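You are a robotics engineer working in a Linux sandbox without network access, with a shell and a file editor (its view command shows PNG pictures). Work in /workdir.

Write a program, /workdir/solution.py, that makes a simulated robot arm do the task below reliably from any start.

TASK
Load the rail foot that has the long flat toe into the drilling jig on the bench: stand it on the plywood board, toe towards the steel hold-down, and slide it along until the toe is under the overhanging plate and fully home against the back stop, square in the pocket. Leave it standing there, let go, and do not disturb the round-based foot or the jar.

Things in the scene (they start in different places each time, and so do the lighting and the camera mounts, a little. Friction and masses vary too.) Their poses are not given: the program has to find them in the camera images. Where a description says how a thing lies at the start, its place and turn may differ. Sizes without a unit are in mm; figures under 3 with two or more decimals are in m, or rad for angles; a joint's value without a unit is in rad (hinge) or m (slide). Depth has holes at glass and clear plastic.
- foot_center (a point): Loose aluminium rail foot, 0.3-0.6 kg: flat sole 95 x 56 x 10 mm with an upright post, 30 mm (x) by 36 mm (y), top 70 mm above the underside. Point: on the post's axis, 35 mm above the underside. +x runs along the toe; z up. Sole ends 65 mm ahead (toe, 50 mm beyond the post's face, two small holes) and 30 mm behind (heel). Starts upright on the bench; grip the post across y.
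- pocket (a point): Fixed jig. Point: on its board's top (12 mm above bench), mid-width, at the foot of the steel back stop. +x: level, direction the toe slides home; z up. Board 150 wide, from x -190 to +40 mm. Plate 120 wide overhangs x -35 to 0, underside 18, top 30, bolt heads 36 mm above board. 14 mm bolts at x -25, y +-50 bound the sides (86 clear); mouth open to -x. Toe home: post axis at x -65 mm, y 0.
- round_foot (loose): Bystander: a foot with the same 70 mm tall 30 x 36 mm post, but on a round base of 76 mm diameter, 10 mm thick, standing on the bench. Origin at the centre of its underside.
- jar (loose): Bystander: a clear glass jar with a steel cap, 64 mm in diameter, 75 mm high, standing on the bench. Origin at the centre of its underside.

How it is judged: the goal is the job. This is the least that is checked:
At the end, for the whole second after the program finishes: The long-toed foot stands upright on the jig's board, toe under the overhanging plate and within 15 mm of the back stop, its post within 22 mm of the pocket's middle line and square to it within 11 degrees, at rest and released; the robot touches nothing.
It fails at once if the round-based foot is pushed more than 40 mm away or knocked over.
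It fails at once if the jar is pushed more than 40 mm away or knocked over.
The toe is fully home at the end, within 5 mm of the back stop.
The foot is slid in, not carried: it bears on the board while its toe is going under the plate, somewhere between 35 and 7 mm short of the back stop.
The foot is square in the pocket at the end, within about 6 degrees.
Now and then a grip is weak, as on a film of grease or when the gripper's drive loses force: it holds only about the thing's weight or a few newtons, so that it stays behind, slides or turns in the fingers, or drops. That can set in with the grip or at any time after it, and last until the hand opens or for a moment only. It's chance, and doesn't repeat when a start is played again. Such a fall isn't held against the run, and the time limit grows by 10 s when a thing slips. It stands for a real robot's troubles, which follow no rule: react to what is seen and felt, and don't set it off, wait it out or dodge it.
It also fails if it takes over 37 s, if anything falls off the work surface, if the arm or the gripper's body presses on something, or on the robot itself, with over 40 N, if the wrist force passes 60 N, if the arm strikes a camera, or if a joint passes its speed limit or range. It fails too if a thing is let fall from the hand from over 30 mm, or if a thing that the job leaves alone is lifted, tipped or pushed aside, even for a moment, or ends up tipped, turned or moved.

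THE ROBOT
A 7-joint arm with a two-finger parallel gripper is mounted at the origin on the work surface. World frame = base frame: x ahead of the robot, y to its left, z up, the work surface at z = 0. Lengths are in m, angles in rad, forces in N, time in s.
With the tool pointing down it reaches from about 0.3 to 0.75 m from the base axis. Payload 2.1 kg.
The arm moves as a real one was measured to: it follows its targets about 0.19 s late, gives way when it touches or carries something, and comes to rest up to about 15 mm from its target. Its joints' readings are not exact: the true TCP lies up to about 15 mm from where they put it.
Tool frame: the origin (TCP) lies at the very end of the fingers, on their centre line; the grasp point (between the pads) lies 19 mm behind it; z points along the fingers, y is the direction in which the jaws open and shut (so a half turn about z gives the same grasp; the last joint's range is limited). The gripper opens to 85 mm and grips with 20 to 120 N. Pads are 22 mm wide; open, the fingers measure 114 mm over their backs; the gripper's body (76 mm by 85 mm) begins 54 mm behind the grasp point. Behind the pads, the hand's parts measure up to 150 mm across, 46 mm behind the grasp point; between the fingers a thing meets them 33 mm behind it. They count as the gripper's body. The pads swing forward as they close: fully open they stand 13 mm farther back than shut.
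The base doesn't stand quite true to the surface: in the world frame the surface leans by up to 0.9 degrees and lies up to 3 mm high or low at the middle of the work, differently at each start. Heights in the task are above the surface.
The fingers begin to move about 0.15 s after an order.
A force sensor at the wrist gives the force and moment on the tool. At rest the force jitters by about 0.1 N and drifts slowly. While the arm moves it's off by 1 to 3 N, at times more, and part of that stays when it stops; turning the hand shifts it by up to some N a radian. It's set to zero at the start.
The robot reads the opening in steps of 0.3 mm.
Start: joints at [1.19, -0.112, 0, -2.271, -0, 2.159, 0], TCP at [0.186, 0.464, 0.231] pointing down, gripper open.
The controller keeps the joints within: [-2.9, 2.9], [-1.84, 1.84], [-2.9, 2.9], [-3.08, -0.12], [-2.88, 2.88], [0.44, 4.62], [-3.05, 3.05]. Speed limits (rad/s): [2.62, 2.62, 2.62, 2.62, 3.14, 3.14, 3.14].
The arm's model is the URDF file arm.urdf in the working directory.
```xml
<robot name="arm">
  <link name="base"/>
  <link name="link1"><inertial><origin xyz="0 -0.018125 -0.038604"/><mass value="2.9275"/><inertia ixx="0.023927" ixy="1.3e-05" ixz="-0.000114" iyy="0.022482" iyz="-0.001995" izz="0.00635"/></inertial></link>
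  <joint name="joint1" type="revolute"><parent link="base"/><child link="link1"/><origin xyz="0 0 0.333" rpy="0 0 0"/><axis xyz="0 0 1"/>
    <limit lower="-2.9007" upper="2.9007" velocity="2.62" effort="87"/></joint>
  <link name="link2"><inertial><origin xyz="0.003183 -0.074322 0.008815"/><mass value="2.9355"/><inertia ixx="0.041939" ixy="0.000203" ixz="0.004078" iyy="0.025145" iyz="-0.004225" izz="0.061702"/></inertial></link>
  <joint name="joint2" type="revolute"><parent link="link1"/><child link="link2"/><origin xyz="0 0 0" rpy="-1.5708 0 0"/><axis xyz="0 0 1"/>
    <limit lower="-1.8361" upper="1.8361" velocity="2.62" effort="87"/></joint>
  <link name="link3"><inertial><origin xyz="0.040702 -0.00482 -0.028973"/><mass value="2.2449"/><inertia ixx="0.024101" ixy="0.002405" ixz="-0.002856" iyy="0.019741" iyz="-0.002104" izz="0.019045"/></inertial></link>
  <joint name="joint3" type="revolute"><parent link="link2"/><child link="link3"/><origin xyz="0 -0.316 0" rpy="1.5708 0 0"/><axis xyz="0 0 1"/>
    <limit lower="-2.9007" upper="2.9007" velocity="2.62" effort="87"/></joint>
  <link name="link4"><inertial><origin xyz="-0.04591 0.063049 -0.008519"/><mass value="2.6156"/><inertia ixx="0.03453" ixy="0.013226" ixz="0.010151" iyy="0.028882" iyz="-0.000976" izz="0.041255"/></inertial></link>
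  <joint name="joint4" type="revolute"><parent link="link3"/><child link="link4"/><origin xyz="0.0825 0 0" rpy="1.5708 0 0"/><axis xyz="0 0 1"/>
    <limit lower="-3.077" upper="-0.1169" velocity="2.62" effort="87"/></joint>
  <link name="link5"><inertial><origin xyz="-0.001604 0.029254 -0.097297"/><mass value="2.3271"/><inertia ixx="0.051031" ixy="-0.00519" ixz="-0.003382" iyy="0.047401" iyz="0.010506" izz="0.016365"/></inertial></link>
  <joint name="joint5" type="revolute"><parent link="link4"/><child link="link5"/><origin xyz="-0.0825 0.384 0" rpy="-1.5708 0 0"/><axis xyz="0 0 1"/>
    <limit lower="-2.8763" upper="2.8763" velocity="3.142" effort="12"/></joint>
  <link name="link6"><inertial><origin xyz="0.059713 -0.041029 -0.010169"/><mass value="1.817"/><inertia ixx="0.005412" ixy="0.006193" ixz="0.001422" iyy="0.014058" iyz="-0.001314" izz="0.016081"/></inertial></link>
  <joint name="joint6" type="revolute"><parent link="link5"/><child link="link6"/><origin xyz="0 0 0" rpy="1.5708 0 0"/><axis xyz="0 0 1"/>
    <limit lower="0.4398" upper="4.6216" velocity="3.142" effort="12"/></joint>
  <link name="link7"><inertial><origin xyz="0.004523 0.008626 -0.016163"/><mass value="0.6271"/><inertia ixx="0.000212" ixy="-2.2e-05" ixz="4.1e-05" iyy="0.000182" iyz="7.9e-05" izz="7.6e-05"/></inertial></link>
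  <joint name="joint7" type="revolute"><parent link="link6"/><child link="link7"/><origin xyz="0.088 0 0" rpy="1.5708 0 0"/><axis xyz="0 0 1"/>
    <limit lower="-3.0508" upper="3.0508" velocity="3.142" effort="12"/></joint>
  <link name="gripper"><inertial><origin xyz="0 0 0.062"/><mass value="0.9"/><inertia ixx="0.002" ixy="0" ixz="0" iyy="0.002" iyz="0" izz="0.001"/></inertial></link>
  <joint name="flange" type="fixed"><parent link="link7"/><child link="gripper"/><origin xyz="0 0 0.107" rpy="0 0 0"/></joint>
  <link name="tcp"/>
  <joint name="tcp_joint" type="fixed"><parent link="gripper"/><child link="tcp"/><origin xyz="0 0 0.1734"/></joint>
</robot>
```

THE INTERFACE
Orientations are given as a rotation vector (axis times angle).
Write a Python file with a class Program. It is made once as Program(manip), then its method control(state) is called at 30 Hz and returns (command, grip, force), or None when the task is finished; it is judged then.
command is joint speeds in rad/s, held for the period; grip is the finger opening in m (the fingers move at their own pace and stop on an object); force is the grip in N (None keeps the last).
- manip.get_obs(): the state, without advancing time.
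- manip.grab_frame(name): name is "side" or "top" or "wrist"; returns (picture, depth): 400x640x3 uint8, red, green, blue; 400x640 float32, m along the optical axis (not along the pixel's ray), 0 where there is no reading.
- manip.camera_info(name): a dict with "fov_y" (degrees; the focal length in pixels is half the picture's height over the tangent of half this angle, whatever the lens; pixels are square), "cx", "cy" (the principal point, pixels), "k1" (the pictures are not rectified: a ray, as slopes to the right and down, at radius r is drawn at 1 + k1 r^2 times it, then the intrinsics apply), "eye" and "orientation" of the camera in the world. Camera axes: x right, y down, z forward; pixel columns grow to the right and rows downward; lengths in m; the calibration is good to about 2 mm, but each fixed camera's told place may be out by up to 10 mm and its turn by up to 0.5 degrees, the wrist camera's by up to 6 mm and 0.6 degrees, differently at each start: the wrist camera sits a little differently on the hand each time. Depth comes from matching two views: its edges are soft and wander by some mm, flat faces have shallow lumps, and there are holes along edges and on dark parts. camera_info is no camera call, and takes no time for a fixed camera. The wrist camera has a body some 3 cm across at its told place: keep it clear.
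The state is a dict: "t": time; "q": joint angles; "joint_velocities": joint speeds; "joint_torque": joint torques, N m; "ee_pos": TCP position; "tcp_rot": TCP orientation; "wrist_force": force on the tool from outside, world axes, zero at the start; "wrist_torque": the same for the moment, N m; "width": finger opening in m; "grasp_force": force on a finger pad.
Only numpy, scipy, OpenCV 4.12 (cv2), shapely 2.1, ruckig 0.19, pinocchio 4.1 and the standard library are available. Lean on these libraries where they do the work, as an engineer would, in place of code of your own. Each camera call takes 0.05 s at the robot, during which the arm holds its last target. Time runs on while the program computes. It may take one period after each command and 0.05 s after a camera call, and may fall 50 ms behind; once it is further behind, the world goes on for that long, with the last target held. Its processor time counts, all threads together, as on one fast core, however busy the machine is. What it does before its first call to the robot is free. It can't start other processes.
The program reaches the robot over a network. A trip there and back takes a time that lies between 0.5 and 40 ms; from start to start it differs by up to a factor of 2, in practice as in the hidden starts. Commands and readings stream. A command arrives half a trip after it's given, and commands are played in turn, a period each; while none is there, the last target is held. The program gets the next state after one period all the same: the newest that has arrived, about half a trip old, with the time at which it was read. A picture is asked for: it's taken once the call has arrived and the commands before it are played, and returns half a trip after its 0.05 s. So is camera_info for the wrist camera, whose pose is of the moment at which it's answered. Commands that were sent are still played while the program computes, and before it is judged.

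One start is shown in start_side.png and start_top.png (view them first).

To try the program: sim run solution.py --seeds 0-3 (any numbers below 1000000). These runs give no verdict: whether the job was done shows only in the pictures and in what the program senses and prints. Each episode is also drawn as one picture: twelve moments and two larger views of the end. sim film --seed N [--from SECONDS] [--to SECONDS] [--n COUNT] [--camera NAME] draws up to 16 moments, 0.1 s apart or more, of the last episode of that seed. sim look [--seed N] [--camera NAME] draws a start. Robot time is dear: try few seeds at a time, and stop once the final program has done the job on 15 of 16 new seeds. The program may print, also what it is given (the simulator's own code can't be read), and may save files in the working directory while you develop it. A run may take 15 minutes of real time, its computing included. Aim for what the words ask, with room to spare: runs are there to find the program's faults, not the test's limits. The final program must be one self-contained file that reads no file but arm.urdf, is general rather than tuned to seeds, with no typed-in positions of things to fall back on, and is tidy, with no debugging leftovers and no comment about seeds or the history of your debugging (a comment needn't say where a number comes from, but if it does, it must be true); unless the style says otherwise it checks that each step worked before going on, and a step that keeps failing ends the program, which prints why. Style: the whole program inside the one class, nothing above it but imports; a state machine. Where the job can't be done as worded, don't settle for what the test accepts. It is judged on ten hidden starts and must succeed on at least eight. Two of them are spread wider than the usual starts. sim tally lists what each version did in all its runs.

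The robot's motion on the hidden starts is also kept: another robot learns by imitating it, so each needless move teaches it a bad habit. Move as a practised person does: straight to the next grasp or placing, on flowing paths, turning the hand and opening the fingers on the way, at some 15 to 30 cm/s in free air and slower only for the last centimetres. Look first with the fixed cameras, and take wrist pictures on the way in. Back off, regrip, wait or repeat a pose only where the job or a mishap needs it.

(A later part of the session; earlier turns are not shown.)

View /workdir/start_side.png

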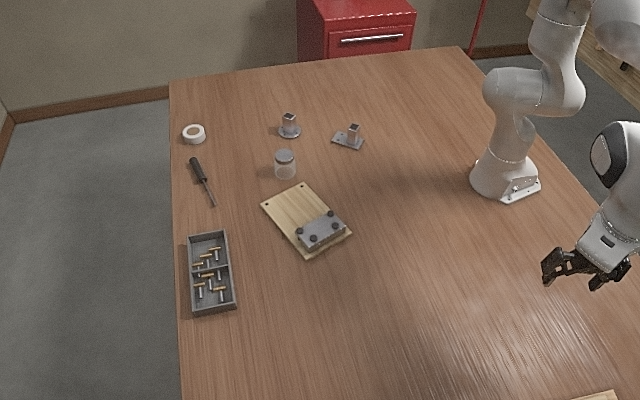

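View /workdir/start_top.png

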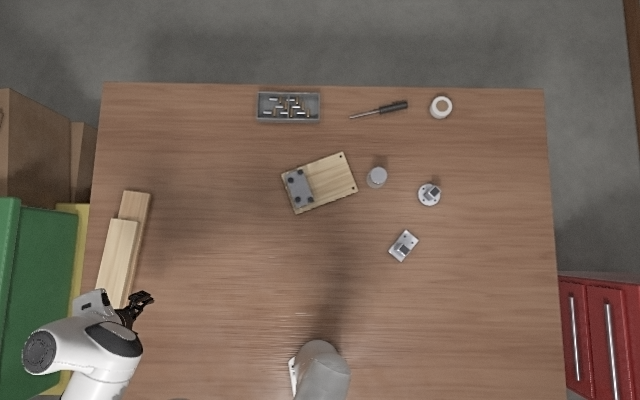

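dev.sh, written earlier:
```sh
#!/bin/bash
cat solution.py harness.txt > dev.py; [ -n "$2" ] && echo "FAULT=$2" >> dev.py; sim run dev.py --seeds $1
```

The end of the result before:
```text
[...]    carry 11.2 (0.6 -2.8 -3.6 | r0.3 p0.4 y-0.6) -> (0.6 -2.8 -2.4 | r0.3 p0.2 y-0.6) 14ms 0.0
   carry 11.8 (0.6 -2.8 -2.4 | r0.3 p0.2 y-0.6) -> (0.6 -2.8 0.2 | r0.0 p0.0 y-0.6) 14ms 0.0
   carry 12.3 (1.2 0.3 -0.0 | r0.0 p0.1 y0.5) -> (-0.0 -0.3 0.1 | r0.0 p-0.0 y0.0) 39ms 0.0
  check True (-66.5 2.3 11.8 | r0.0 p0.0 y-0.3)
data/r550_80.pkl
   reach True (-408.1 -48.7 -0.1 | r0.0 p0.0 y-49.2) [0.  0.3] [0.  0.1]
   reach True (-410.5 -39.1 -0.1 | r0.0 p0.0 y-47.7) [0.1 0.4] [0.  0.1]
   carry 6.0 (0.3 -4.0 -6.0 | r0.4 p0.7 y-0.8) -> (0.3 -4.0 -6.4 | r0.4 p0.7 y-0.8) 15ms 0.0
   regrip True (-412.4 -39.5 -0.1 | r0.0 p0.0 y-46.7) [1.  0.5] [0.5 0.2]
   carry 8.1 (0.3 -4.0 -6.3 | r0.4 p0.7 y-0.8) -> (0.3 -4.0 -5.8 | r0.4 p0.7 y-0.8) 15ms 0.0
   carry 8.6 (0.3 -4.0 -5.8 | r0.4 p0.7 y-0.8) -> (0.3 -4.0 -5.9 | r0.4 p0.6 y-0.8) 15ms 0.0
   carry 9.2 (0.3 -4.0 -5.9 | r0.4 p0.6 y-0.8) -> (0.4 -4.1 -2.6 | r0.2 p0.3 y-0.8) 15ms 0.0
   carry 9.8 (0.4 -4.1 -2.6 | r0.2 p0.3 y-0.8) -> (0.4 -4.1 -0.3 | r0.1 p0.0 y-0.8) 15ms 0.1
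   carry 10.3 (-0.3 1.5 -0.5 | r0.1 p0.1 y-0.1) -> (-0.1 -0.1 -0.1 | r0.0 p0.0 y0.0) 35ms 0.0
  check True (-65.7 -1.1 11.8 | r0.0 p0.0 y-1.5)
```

```bash
cd /workdir; cat > t.py <<'E'
import pickle,sys,numpy as np,pinocchio as pin
from solution import Program
log,pics=pickle.load(open('data/r548_281.pkl','rb'))
t,st,hand,pts,foot,jig,grasp=[p for p in pics if p[1]=='carry'][1]
p=Program(None); p.foot,p.jig,p.grasp=map(pin.SE3,(foot,jig,grasp)); pts=pts.astype(float)
g=p.sight_grasp(pin.SE3(hand),pts)
for x,z,a in [(0,0,0),(.006,0,0),(-.006,0,0),(0,-.02,0),(0,.008,0),(0,0,.2),(0,0,-.2),(0,0,.1),(0,0,-.1),(0,0,.05),(0,0,-.05)]:
    p.grasp=pin.exp6(np.array([x,0,z,0,a,0]))*g; r=p.sight_grasp(pin.SE3(hand),pts); print(x,z,a,(p.between(g,r)*[1000,1000,1000,57,57,57]).round(2))
E
python t.py; ./dev.sh 4-7 > out.txt; grep -v "^    [0-9.]*   \(grasp\|jig\)" out.txt
```

```text
0 0 0 [ 0. -0. -0. -0. -0. -0.]
0.006 0 0 [ 0.   -0.   -0.   -0.   -0.01 -0.  ]
-0.006 0 0 [-0.   -0.    0.   -0.    0.01 -0.  ]
0 -0.02 0 [ 0. -0. -0. -0. -0. -0.]
0 0.008 0 [ 0. -0. -0. -0. -0. -0.]
0 0 0.2 [-1.83 -0.   -1.21 -0.    8.77 -0.  ]
0 0 -0.2 [ 0.01 -0.   -0.01 -0.   -0.04 -0.  ]
0 0 0.1 [-0.   -0.    0.01 -0.    0.02 -0.  ]
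0 0 -0.1 [ 0.   -0.   -0.01 -0.   -0.02 -0.  ]
0 0 0.05 [-0.   -0.    0.   -0.    0.01 -0.  ]
0 0 -0.05 [ 0.   -0.   -0.   -0.   -0.01 -0.  ]
seed 4: ran (14.63 s, 0.12 s of it while the program computed)
  peaks (forces smoothed over 0.04 s; joint_speed as a share of its limit): {'wrist_N': 20.53, 'joint_speed': 0.44}
  printed:
    0.00 -> look
    0.00 id 630_212 (560.2 -109.0 -4.8 | r-0.6 p0.1 y-74.6) (630.9 212.1 -6.8 | r0.5 p0.4 y56.2)
    0.00 -> reach
    2.68   foot True (574.6 -112.7 6.4 | r-0.1 p-1.0 y-71.0) in jig (-306.1 -120.1 0.0 | r0.0 p0.0 y-127.2) hand (-143.3 -47.5 191.8 | r179.3 p1.3 y-1.4) 16ms
    3.21   foot True (570.9 -114.8 5.1 | r-0.3 p-1.2 y-70.8) in jig (-309.8 -118.1 -0.0 | r0.0 p0.0 y-126.9) hand (-31.3 -6.1 162.9 | r-179.7 p1.3 y-1.2) 16ms
    4.42 -> grip
    4.86 -> carry
    4.86   plan hop False side 1 turn 2.21 crowd 0.000
    5.2 s, carry: the foot moved in the fingers
    5.24 -> put_down
    5.53 -> regrip
    5.90   foot True (574.9 -114.0 4.9 | r-0.4 p-1.1 y-70.6) in jig (-306.9 -121.0 0.1 | r0.0 p0.0 y-126.8) hand (1.6 -2.6 53.4 | r178.7 p-1.9 y-0.1) 18ms
    6.52 -> grip
    6.95 -> carry
    6.95   plan hop False side 1 turn 2.21 crowd 0.000
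    10.10 -> set_down
    10.33 -> slide
    12.01 -> release
    12.43 -> check
    13.22   foot True (604.3 153.8 16.8 | r-0.9 p0.2 y58.5) in jig (-65.8 1.1 11.9 | r0.0 p0.0 y-0.3) hand (1.7 -1.1 113.1 | r-179.5 p0.8 y-0.0) 16ms
    13.22 -> done
    Done: the foot is home.
seed 5: ran (12.68 s, 0.15 s of it while the program computed)
  peaks (forces smoothed over 0.04 s; joint_speed as a share of its limit): {'wrist_N': 11.36, 'joint_speed': 0.48}
  printed:
    0.00 -> look
    0.00 id 674_208 (565.3 -37.4 -8.3 | r-0.3 p0.7 y-111.8) (674.2 208.3 -5.4 | r0.3 p-0.7 y72.0)
    0.00 -> reach
    2.40   foot True (574.1 -41.5 4.4 | r0.7 p0.4 y-110.1) in jig (-267.4 27.4 -0.1 | r0.0 p-0.0 y177.9) hand (-74.7 -120.9 189.9 | r-178.9 p-0.1 y178.4) 16ms
    2.92   foot True (572.7 -42.5 3.5 | r0.6 p0.3 y-110.2) in jig (-268.8 28.5 0.2 | r0.0 p0.0 y177.9) hand (-17.7 -23.0 159.7 | r-179.5 p-0.5 y179.4) 14ms
    4.14 -> grip
    4.58 -> carry
    4.58   plan hop False side -1 turn -3.11 crowd 0.000
    8.22 -> set_down
    8.35 -> slide
    10.05 -> release
    10.47 -> check
    11.28   foot True (660.5 139.0 18.5 | r-0.9 p-0.4 y73.2) in jig (-65.0 0.1 11.9 | r0.0 p0.0 y-0.6) hand (4.7 0.8 115.4 | r179.3 p-0.4 y179.8) 16ms
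    11.28 -> done
    Done: the foot is home.
seed 6: ran (12.77 s, 0.16 s of it while the program computed)
  peaks (forces smoothed over 0.04 s; joint_speed as a share of its limit): {'wrist_N': 12.05, 'joint_speed': 0.28}
  printed:
    0.00 -> look
    0.00 id 617_215 (532.0 -265.4 0.4 | r0.3 p0.5 y55.2) (617.5 215.6 -2.0 | r0.5 p0.3 y79.9)
    0.00 -> reach
    3.01   foot True (541.9 -268.2 14.8 | r-0.5 p0.5 y59.0) in jig (-488.5 0.0 0.0 | r0.0 p0.0 y-21.0) hand (84.8 125.0 185.2 | r-178.8 p-0.2 y-3.7) 19ms
    3.53   foot True (537.3 -267.6 13.6 | r-0.5 p0.6 y58.0) in jig (-488.6 4.7 0.0 | r0.0 p0.0 y-21.9) hand (20.0 23.1 159.6 | r-179.6 p-0.7 y-0.3) 15ms
    4.75 -> grip
    5.18 -> carry
    5.18   plan hop False side 1 turn 0.38 crowd 0.000
    8.23 -> set_down
    8.43 -> slide
    10.14 -> release
    10.56 -> check
    11.36   foot True (615.9 148.6 25.8 | r-0.7 p0.2 y80.8) in jig (-65.4 -0.4 12.0 | r-0.0 p0.0 y0.2) hand (2.6 -0.2 114.3 | r-179.6 p0.6 y-1.1) 16ms
    11.36 -> done
    Done: the foot is home.
seed 7: ran (13.87 s, 0.25 s of it while the program computed)
  peaks (forces smoothed over 0.04 s; joint_speed as a share of its limit): {'wrist_N': 11.18, 'joint_speed': 0.32}
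  printed:
    0.00 -> look
    0.00 id 468_261 (430.4 -289.8 -4.7 | r1.0 p0.0 y-47.3) (468.0 261.2 2.3 | r-0.4 p-0.9 y68.4)
    0.00 -> reach
    2.99   foot False (430.4 -289.8 -4.7 | r1.0 p0.0 y-47.3) in jig (-526.1 -167.8 -10.6 | r0.3 p1.0 y-115.7) hand (-111.3 83.0 195.6 | r179.9 p0.1 y0.8) 5ms
    3.48   foot True (431.3 -293.3 4.9 | r0.5 p-1.0 y-46.3) in jig (-526.1 -167.8 -0.0 | r0.0 p0.0 y-114.7) hand (-26.0 22.0 153.1 | r-179.5 p1.1 y-0.7) 16ms
    4.70 -> grip
    5.13 -> carry
    5.13   plan hop False side 1 turn 2.00 crowd 0.002
    9.43 -> set_down
    9.62 -> slide
    11.23 -> release
    11.65 -> check
    12.45   foot True (450.9 201.8 22.2 | r-1.0 p-1.2 y69.8) in jig (-66.5 2.6 12.1 | r-0.0 p0.0 y0.1) hand (4.3 -0.5 115.6 | r-179.3 p0.5 y-0.3) 16ms
    12.45 -> done
    Done: the foot is home.
seed 4 drawn, picture: /workdir/pics/film_28_4.png
seed 5 drawn, picture: /workdir/pics/film_28_5.png
seed 6 drawn, picture: /workdir/pics/film_28_6.png
seed 7 drawn, picture: /workdir/pics/film_28_7.png
4 run
```

```bash
cd /workdir; python - <<'E'
s=open('solution.py').read()
def rep(a,b):
    global s
    assert s.count(a)==1,(s.count(a),a)
    s=s.replace(a,b)
rep("[[-0.030, 0.065, -0.028, 0.028, 0.000, 0.010]","[[-0.030, 0.065, -0.028, 0.028, -0.05, 0.010]")
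rep("[-0.015, 0.015, -0.018, 0.018, 0.000, 0.070]","[-0.015, 0.015, -0.018, 0.018, -0.05, 0.070]")
rep("mirrored in y.\n","mirrored in y.\n    # Undersides are never seen, so they are put well out of the way.\n")
rep("        solid = self.FOOT - [0, 0, 0, 0, 0.05, 0]\n","");rep("self.misfit(solid,","self.misfit(self.FOOT,")
open('solution.py','w').write(s)
E
python t.py; python replay.py | grep -v "99 99" | awk '{print $NF}' | tr '\n' ' '; sed -n 1,30p out.txt; python an.py 630_212
```

View /workdir/m.png

View /workdir/pics/film_28_7.png

```text
0 0 0 [ 0. -0. -0. -0. -0. -0.]
0.006 0 0 [ 0.   -0.   -0.   -0.   -0.01 -0.  ]
-0.006 0 0 [-0. -0.  0. -0.  0. -0.]
0 -0.02 0 [ 0. -0. -0. -0. -0. -0.]
0 0.008 0 [ 0. -0. -0. -0. -0. -0.]
0 0 0.2 [-0.01 -0.    0.01 -0.    0.04 -0.  ]
0 0 -0.2 [ 0.01 -0.   -0.01 -0.   -0.04 -0.  ]
0 0 0.1 [-0.   -0.    0.01 -0.    0.02 -0.  ]
0 0 -0.1 [ 0.   -0.   -0.01 -0.   -0.02 -0.  ]
0 0 0.05 [-0.   -0.    0.   -0.    0.01 -0.  ]
0 0 -0.05 [ 0.   -0.   -0.   -0.   -0.01 -0.  ]
data/r468_261.pkl 0.4] 0.0 0.0 0.0 0.0 0.0 0.0 0.0 y0.2) data/r514_294.pkl 0.7] 0.2] 0.0 0.1 0.1 0.0 0.0 y-1.6) data/r547_282.pkl 0.3] 0.2] 0.0 0.0 0.0 0.1 0.0 0.1 y-0.4) y-0.1) y-0.4) data/r548_281.pkl 0.2] 0.4] 0.0 0.0 0.0 0.0 0.0 0.0 y-0.5) data/r549_80.pkl 0.2] 0.3] 0.0 0.3] 0.2] 0.0 0.1 0.0 0.0 0.0 y-0.3) data/r550_80.pkl 0.2] 0.2] 0.0 0.4] 0.0 0.0 0.0 0.1 0.0 y-1.2) data/r617_215.pkl 0.2] 0.2] 0.0 0.1 0.1 0.0 0.0 y0.1) data/r630_212.pkl 0.1] 0.1] 99 0.1] 99 99 99 99 99 y-0.3) data/r674_208.pkl 0.2] 0.1] 99 99 99 99 99 99 y-0.5) seed 4: ran (14.63 s, 0.12 s of it while the program computed)
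  peaks (forces smoothed over 0.04 s; joint_speed as a share of its limit): {'wrist_N': 20.53, 'joint_speed': 0.44}
  printed:
    0.00 -> look
    0.00 id 630_212 (560.2 -109.0 -4.8 | r-0.6 p0.1 y-74.6) (630.9 212.1 -6.8 | r0.5 p0.4 y56.2)
    0.00 -> reach
    2.68   foot True (574.6 -112.7 6.4 | r-0.1 p-1.0 y-71.0) in jig (-306.1 -120.1 0.0 | r0.0 p0.0 y-127.2) hand (-143.3 -47.5 191.8 | r179.3 p1.3 y-1.4) 16ms
    3.21   foot True (570.9 -114.8 5.1 | r-0.3 p-1.2 y-70.8) in jig (-309.8 -118.1 -0.0 | r0.0 p0.0 y-126.9) hand (-31.3 -6.1 162.9 | r-179.7 p1.3 y-1.2) 16ms
    4.42 -> grip
    4.86   grasp (0.3 0.0 34.0 | r0.0 p-0.0 y-0.0) in jig (-309.3 -116.7 0.2 | r0.1 p0.1 y-126.7)
    4.86 -> carry
    4.86   plan hop False side 1 turn 2.21 crowd 0.000
    5.24   jig (645.3 208.2 -1.3 | r-0.6 p0.9 y56.1) d (-0.0 -0.0 0.3 | r0.1 p-0.0 y-0.0)
    5.24   grasp (3.2 0.0 42.0 | r0.0 p-1.1 y-0.0) in jig (-310.2 -117.9 0.7 | r-0.8 p-0.2 y-126.9)
    5.2 s, carry: the foot moved in the fingers
    5.24 -> put_down
    5.53 -> regrip
    5.90   foot True (574.9 -114.0 4.9 | r-0.4 p-1.1 y-70.6) in jig (-306.9 -121.0 0.1 | r0.0 p0.0 y-126.8) hand (1.6 -2.6 53.4 | r178.7 p-1.9 y-0.1) 18ms
    6.52 -> grip
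    6.95   grasp (-0.2 -0.0 31.7 | r0.0 p-0.1 y-0.0) in jig (-307.0 -120.8 0.7 | r-0.1 p-0.1 y-126.7)
    6.95 -> carry
    6.95   plan hop False side 1 turn 2.21 crowd 0.000
    7.37   jig (645.3 208.2 -1.3 | r-0.7 p0.9 y56.1) d (-0.0 0.0 0.2 | r-0.1 p-0.1 y0.0)
    7.37   grasp (-0.2 -0.0 31.7 | r0.0 p-0.1 y-0.0) in jig (-307.2 -120.7 8.9 | r-1.0 p-0.2 y-126.8)
    7.92   jig (645.3 208.3 -0.3 | r-0.7 p0.8 y56.1) d (-0.0 0.0 1.0 | r-0.0 p-0.1 y0.0)
    7.92   grasp (-0.1 0.0 31.7 | r0.0 p-0.1 y-0.0) in jig (-277.6 -100.6 31.4 | r-1.7 p-0.8 y-111.5)
    8.51   jig (635.9 207.1 0.9 | r-0.8 p0.7 y58.8) d (-6.2 7.2 1.2 | r-0.1 p-0.1 y2.7)
    8.51   grasp (-0.1 -0.0 31.6 | r0.0 p-0.2 y-0.0) in jig (-233.9 -69.0 33.3 | r-1.6 p-0.2 y-70.7)
    9.07   jig (635.0 209.2 2.4 | r-0.9 p0.4 y58.3) d (1.3 1.8 1.6 | r-0.1 p-0.3 y-0.5)
    9.07   grasp (-0.1 0.0 31.7 | r0.0 p-0.1 y0.0) in jig (-197.1 -44.9 33.3 | r-0.7 p0.5 y-29.0)
```

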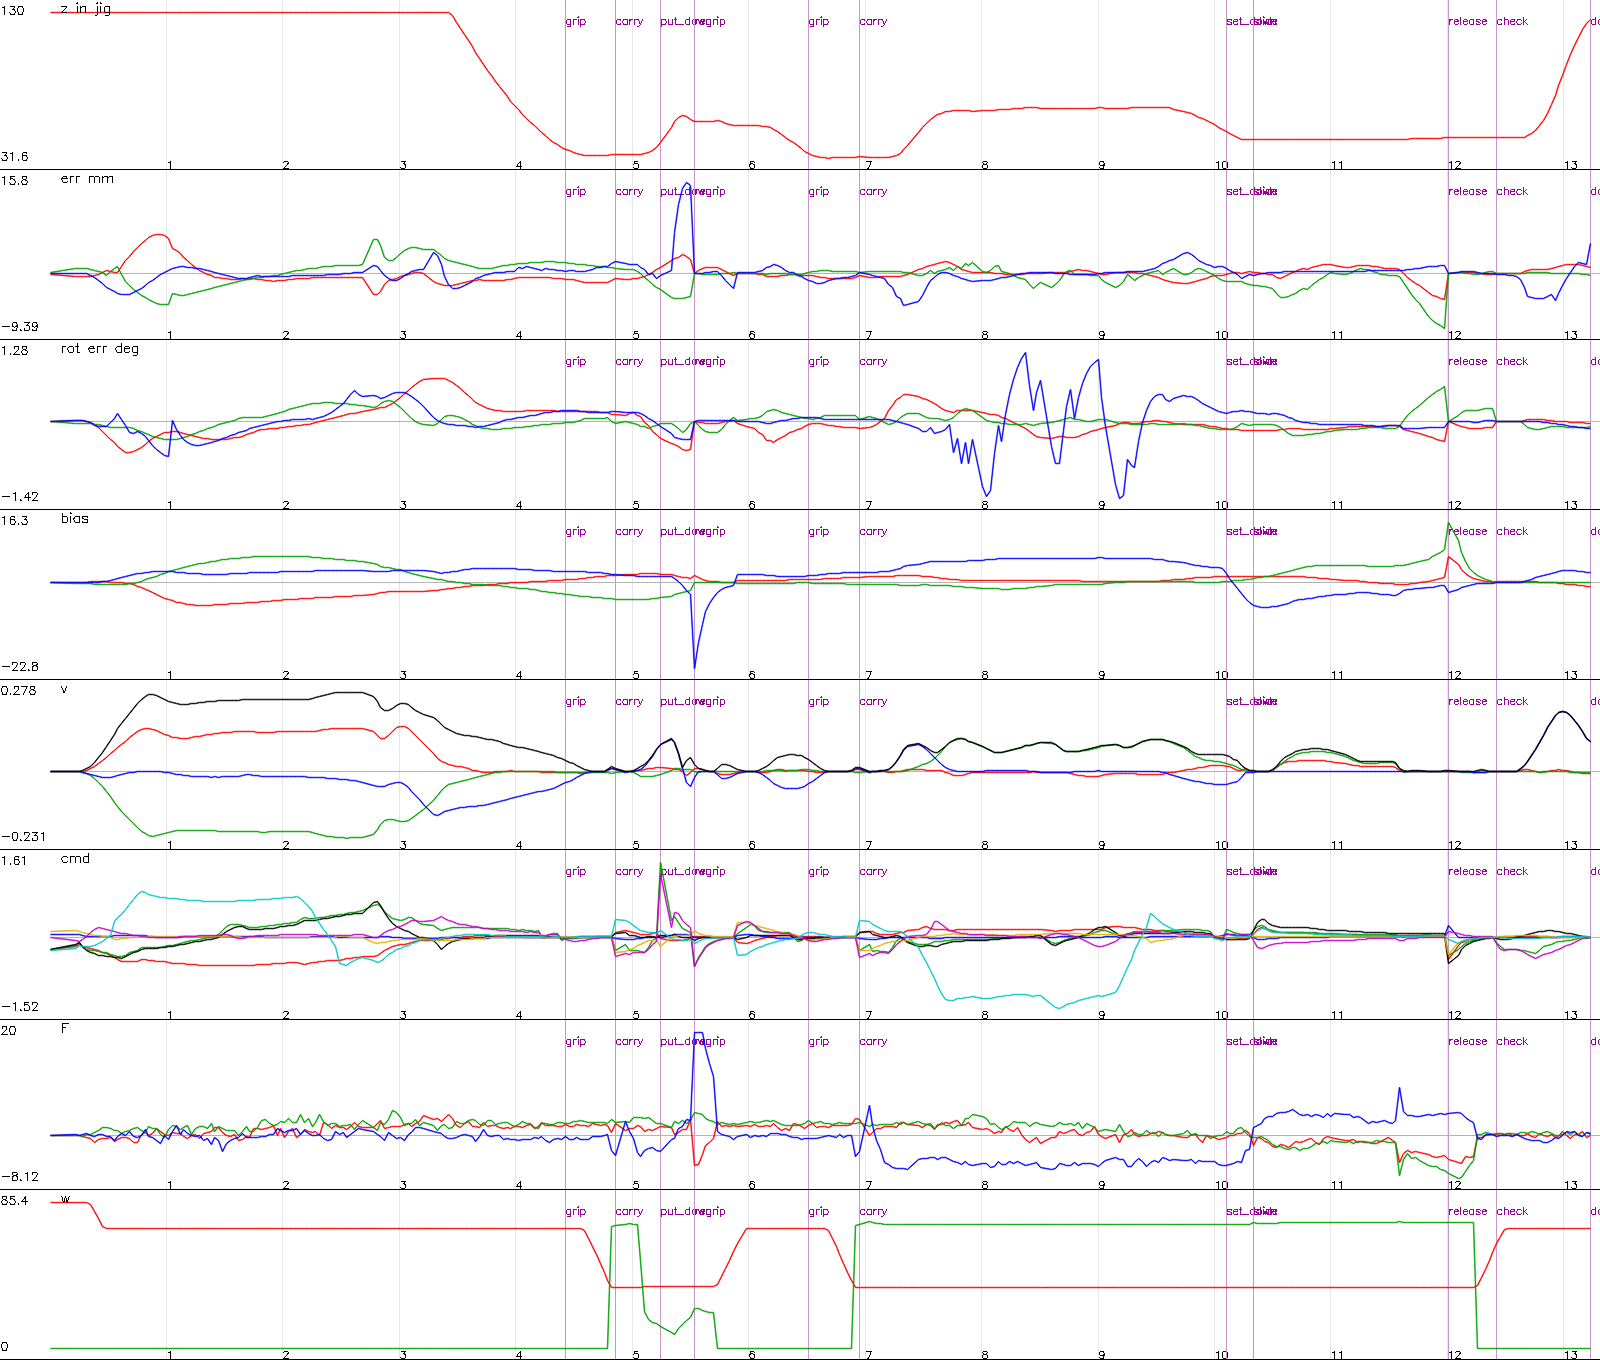

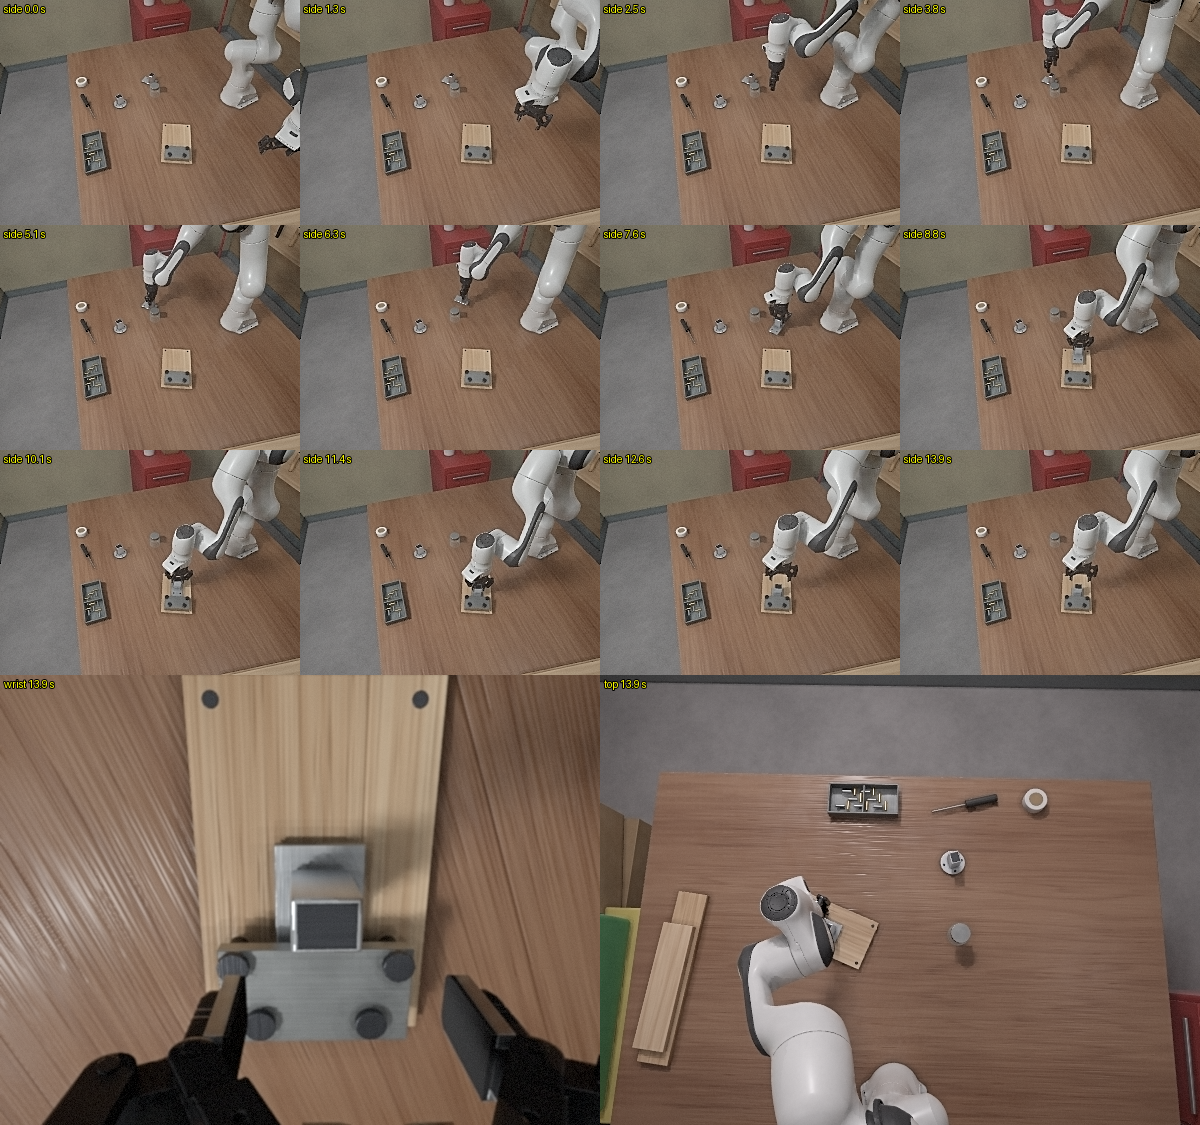

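```bash
cd /workdir; python - <<'E'
s=open('solution.py').read()
def rep(a,b):
    global s
    assert s.count(a)==1,(s.count(a),a)
    s=s.replace(a,b)
def between(a,b,new):
    global s
    i=s.index(a); j=s.index(b); s=s[:i]+new+s[j:]
rep("    LIGHT_GRIP_FORCE = 20.0\n","")
rep("TURN_RATE = 1.4","TURN_RATE = 1.6")
rep('''            if left < 0.002:
                self.grip_force = self.LIGHT_GRIP_FORCE
            if self.force(3)[2] > hanging + 14:''','''            if self.force(2)[2] > hanging + 10:''')
rep("for left in itertools.chain(self.follow(path), itertools.repeat(0.0, 10)):","for _ in itertools.chain(self.follow(path), range(10)):")
rep("Stop and stand the foot where it is, easing the grip at the end so that it settles flat.","Stop, and stand the foot on whatever is below it.")
rep("self.opening, self.grip_force = 0.085, self.GRIP_FORCE","self.opening = 0.085")
rep("self.opening, self.grip_force = 0.0, self.GRIP_FORCE","self.opening = 0.0")
rep("self.opening, self.grip_force\n","self.opening, self.GRIP_FORCE\n")
rep('''self.obs["grasp_force"] < 0.7 * self.grip_force''','''max(self.pad_forces) < 0.6 * self.GRIP_FORCE''')
rep('''        self.forces = []             # recent wrist forces
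''','''        self.forces, self.pad_forces = [], []   # recent readings
''')
rep('''        if self.state is None:
''','''        self.pad_forces = self.pad_forces[-1:] + [state["grasp_force"]]
        if self.state is None:
''')
between('''            if hanging or self.hand''','''            yield
        if not hanging''','''            slipping = self.grip_weak()
            if hanging or self.hand.translation[2] > lift_off + 0.006:
                hanging = hanging[-14:] + [self.force(1)[2]]
                lightened = self.force(2)[2] > np.median(hanging) + 3
                if not slipping and self.obs["t"] - last_picture > (0.2 if lightened else 0.55):
                    last_picture = self.obs["t"]
                    hand, points = self.wrist_view()
                    self.sight_jig(points)
                    slipping = self.slipped(hand, points)
            if slipping and not (hopping and self.above_obstacle()):
                return self.mishap("the foot is slipping in the fingers", "put_down")
''')
rep('''        yield from self.wait_for(
            lambda: self.obs["width"] < self.POST_WIDTH + 0.003 and self.obs["grasp_force"] > 10, 0.8)
        yield
''','''        yield from self.wait_for(lambda: self.holding() and min(self.pad_forces) > 0.6 * self.GRIP_FORCE, 0.8)
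''')
open('solution.py','w').write(s)
E
cat > t.py <<'E'
import pickle,sys,numpy as np,pinocchio as pin,glob
from solution import Program
class P(Program):
    def explains(s,foot,points):
        seen=s.local(foot,points); g=abs(s.distance(s.FOOT,seen)); s.r='%d/%.2f'%(np.sum((g<.003)&(seen[:,2]>.04)),np.sum(g<.003)/np.sum(g<.015)); return super().explains(foot,points)
for fn in sorted(glob.glob('data/r*.pkl')):
  log,pics=pickle.load(open(fn,'rb')); print(fn,end=' ')
  for t,st,hand,pts,foot,jig,grasp in pics:
    p=P(None); p.foot,p.jig,p.grasp=map(pin.SE3,(foot,jig,grasp)); pts=pts.astype(float); p.r='-'
    if st in('grip','carry','slide'): p.sight_grasp(pin.SE3(hand),pts)
    elif st!='search': p.sight_foot(pts)
    print(st[:2]+p.r,end=' ')
  print()
log,pics=pickle.load(open('data/r674_208.pkl','rb'))
t,st,hand,pts,foot,jig,grasp=[p for p in pics if p[1]=='carry'][1]
p=P(None); p.foot,p.jig,p.grasp=map(pin.SE3,(foot,jig,grasp)); pts=pts.astype(float)
g=p.sight_grasp(pin.SE3(hand),pts)
for x,z,a in [(0,0,0),(.006,0,0),(-.006,0,0),(0,-.02,0),(0,.008,0),(0,0,.2),(0,0,-.2),(0,0,.1),(0,0,-.1)]:
    p.grasp=pin.exp6(np.array([x,0,z,0,a,0]))*g; r=p.sight_grasp(pin.SE3(hand),pts); print(x,z,a,p.r,r is not None and (p.between(g,r)*[1000,1000,1000,57,57,57]).round(2))
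E
python t.py
```

```text
data/r468_261.pkl re- re286/0.96 gr489/0.99 ca492/0.99 ca491/0.99 ca501/0.99 ca485/0.99 ca485/0.98 ca497/0.99 ca489/1.00 sl485/0.99 sl487/1.00 sl483/1.00 ch360/0.98 
data/r514_294.pkl re121/0.99 re243/0.98 gr471/0.99 ca483/0.99 ca491/0.98 ca481/0.98 ca487/0.99 ca497/1.00 sl489/0.99 sl493/1.00 sl482/1.00 sl492/0.99 ch360/0.98 
data/r547_282.pkl re357/0.98 re213/0.98 gr367/0.99 ca364/0.99 ca366/0.99 ca373/0.99 ca362/1.00 ca364/0.99 ca362/0.99 sl359/0.99 sl458/0.98 sl516/0.99 sl522/0.99 sl525/0.99 ch386/0.96 se- re376/0.95 re381/0.96 se- re392/0.98 re377/0.98 se- re397/0.97 re387/0.97 gr536/1.00 sl539/1.00 sl536/1.00 sl539/1.00 ch393/0.97 se- re381/0.97 re359/0.97 gr515/0.98 sl526/0.99 sl529/0.99 sl531/0.99 ch393/0.98 se- 
data/r548_281.pkl re316/0.98 re200/0.98 gr356/0.99 ca371/1.00 ca354/0.99 ca372/1.00 ca366/0.99 ca363/1.00 ca358/0.99 sl393/1.00 sl525/0.99 sl526/0.99 sl527/0.99 ch398/0.95 
data/r549_80.pkl re244/0.99 re260/0.99 gr499/0.99 ca470/0.98 se- re282/0.99 re270/0.98 gr484/0.99 ca486/0.99 ca453/0.99 ca487/0.99 ca487/0.99 ca485/1.00 sl481/0.99 sl486/0.99 sl491/0.99 sl481/0.99 ch361/0.98 
data/r550_80.pkl re228/0.98 re270/0.98 gr498/1.00 ca476/0.99 re372/0.99 gr465/0.99 ca476/0.99 ca468/0.98 ca469/0.98 ca476/0.99 ca465/0.99 sl476/0.99 sl480/0.99 sl471/0.99 sl475/0.99 ch367/0.98 
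data/r617_215.pkl re244/0.99 re263/0.97 gr497/0.99 ca496/0.99 ca500/0.99 ca489/0.99 ca502/0.99 ca497/1.00 sl499/1.00 sl493/1.00 sl490/0.99 ch370/0.98 
data/r630_212.pkl re258/0.96 re287/0.97 gr458/1.00 ca477/1.00 re362/0.96 gr449/1.00 ca437/0.99 ca453/0.99 ca446/0.99 ca459/0.99 ca447/1.00 sl447/0.99 sl456/0.99 sl455/0.99 ch368/0.99 
data/r674_208.pkl re231/0.99 re221/0.98 gr363/1.00 ca372/1.00 ca363/1.00 ca358/1.00 ca363/1.00 ca354/0.99 ca360/0.99 sl401/0.99 sl508/0.99 sl520/0.99 ch394/0.97 
0 0 0 363/1.00 [ 0.  0. -0. -0. -0. -0.]
0.006 0 0 360/1.00 [ 0.04  0.    0.   -0.   -0.02 -0.  ]
-0.006 0 0 355/1.00 [ 0.    0.    0.01 -0.    0.01 -0.  ]
0 -0.02 0 62/0.62 [  3.96   0.   -58.1   -0.     0.53  -0.  ]
0 0.008 0 361/1.00 [ 0.01 -0.   -0.02 -0.   -0.01 -0.  ]
0 0 0.2 362/1.00 [ 0.02  0.    0.04 -0.    0.05 -0.  ]
0 0 -0.2 363/1.00 [ 0.02  0.    0.01 -0.   -0.07 -0.  ]
0 0 0.1 354/1.00 [-0.   -0.    0.04 -0.    0.07 -0.  ]
0 0 -0.1 355/1.00 [ 0.01 -0.   -0.   -0.   -0.02 -0.  ]
```

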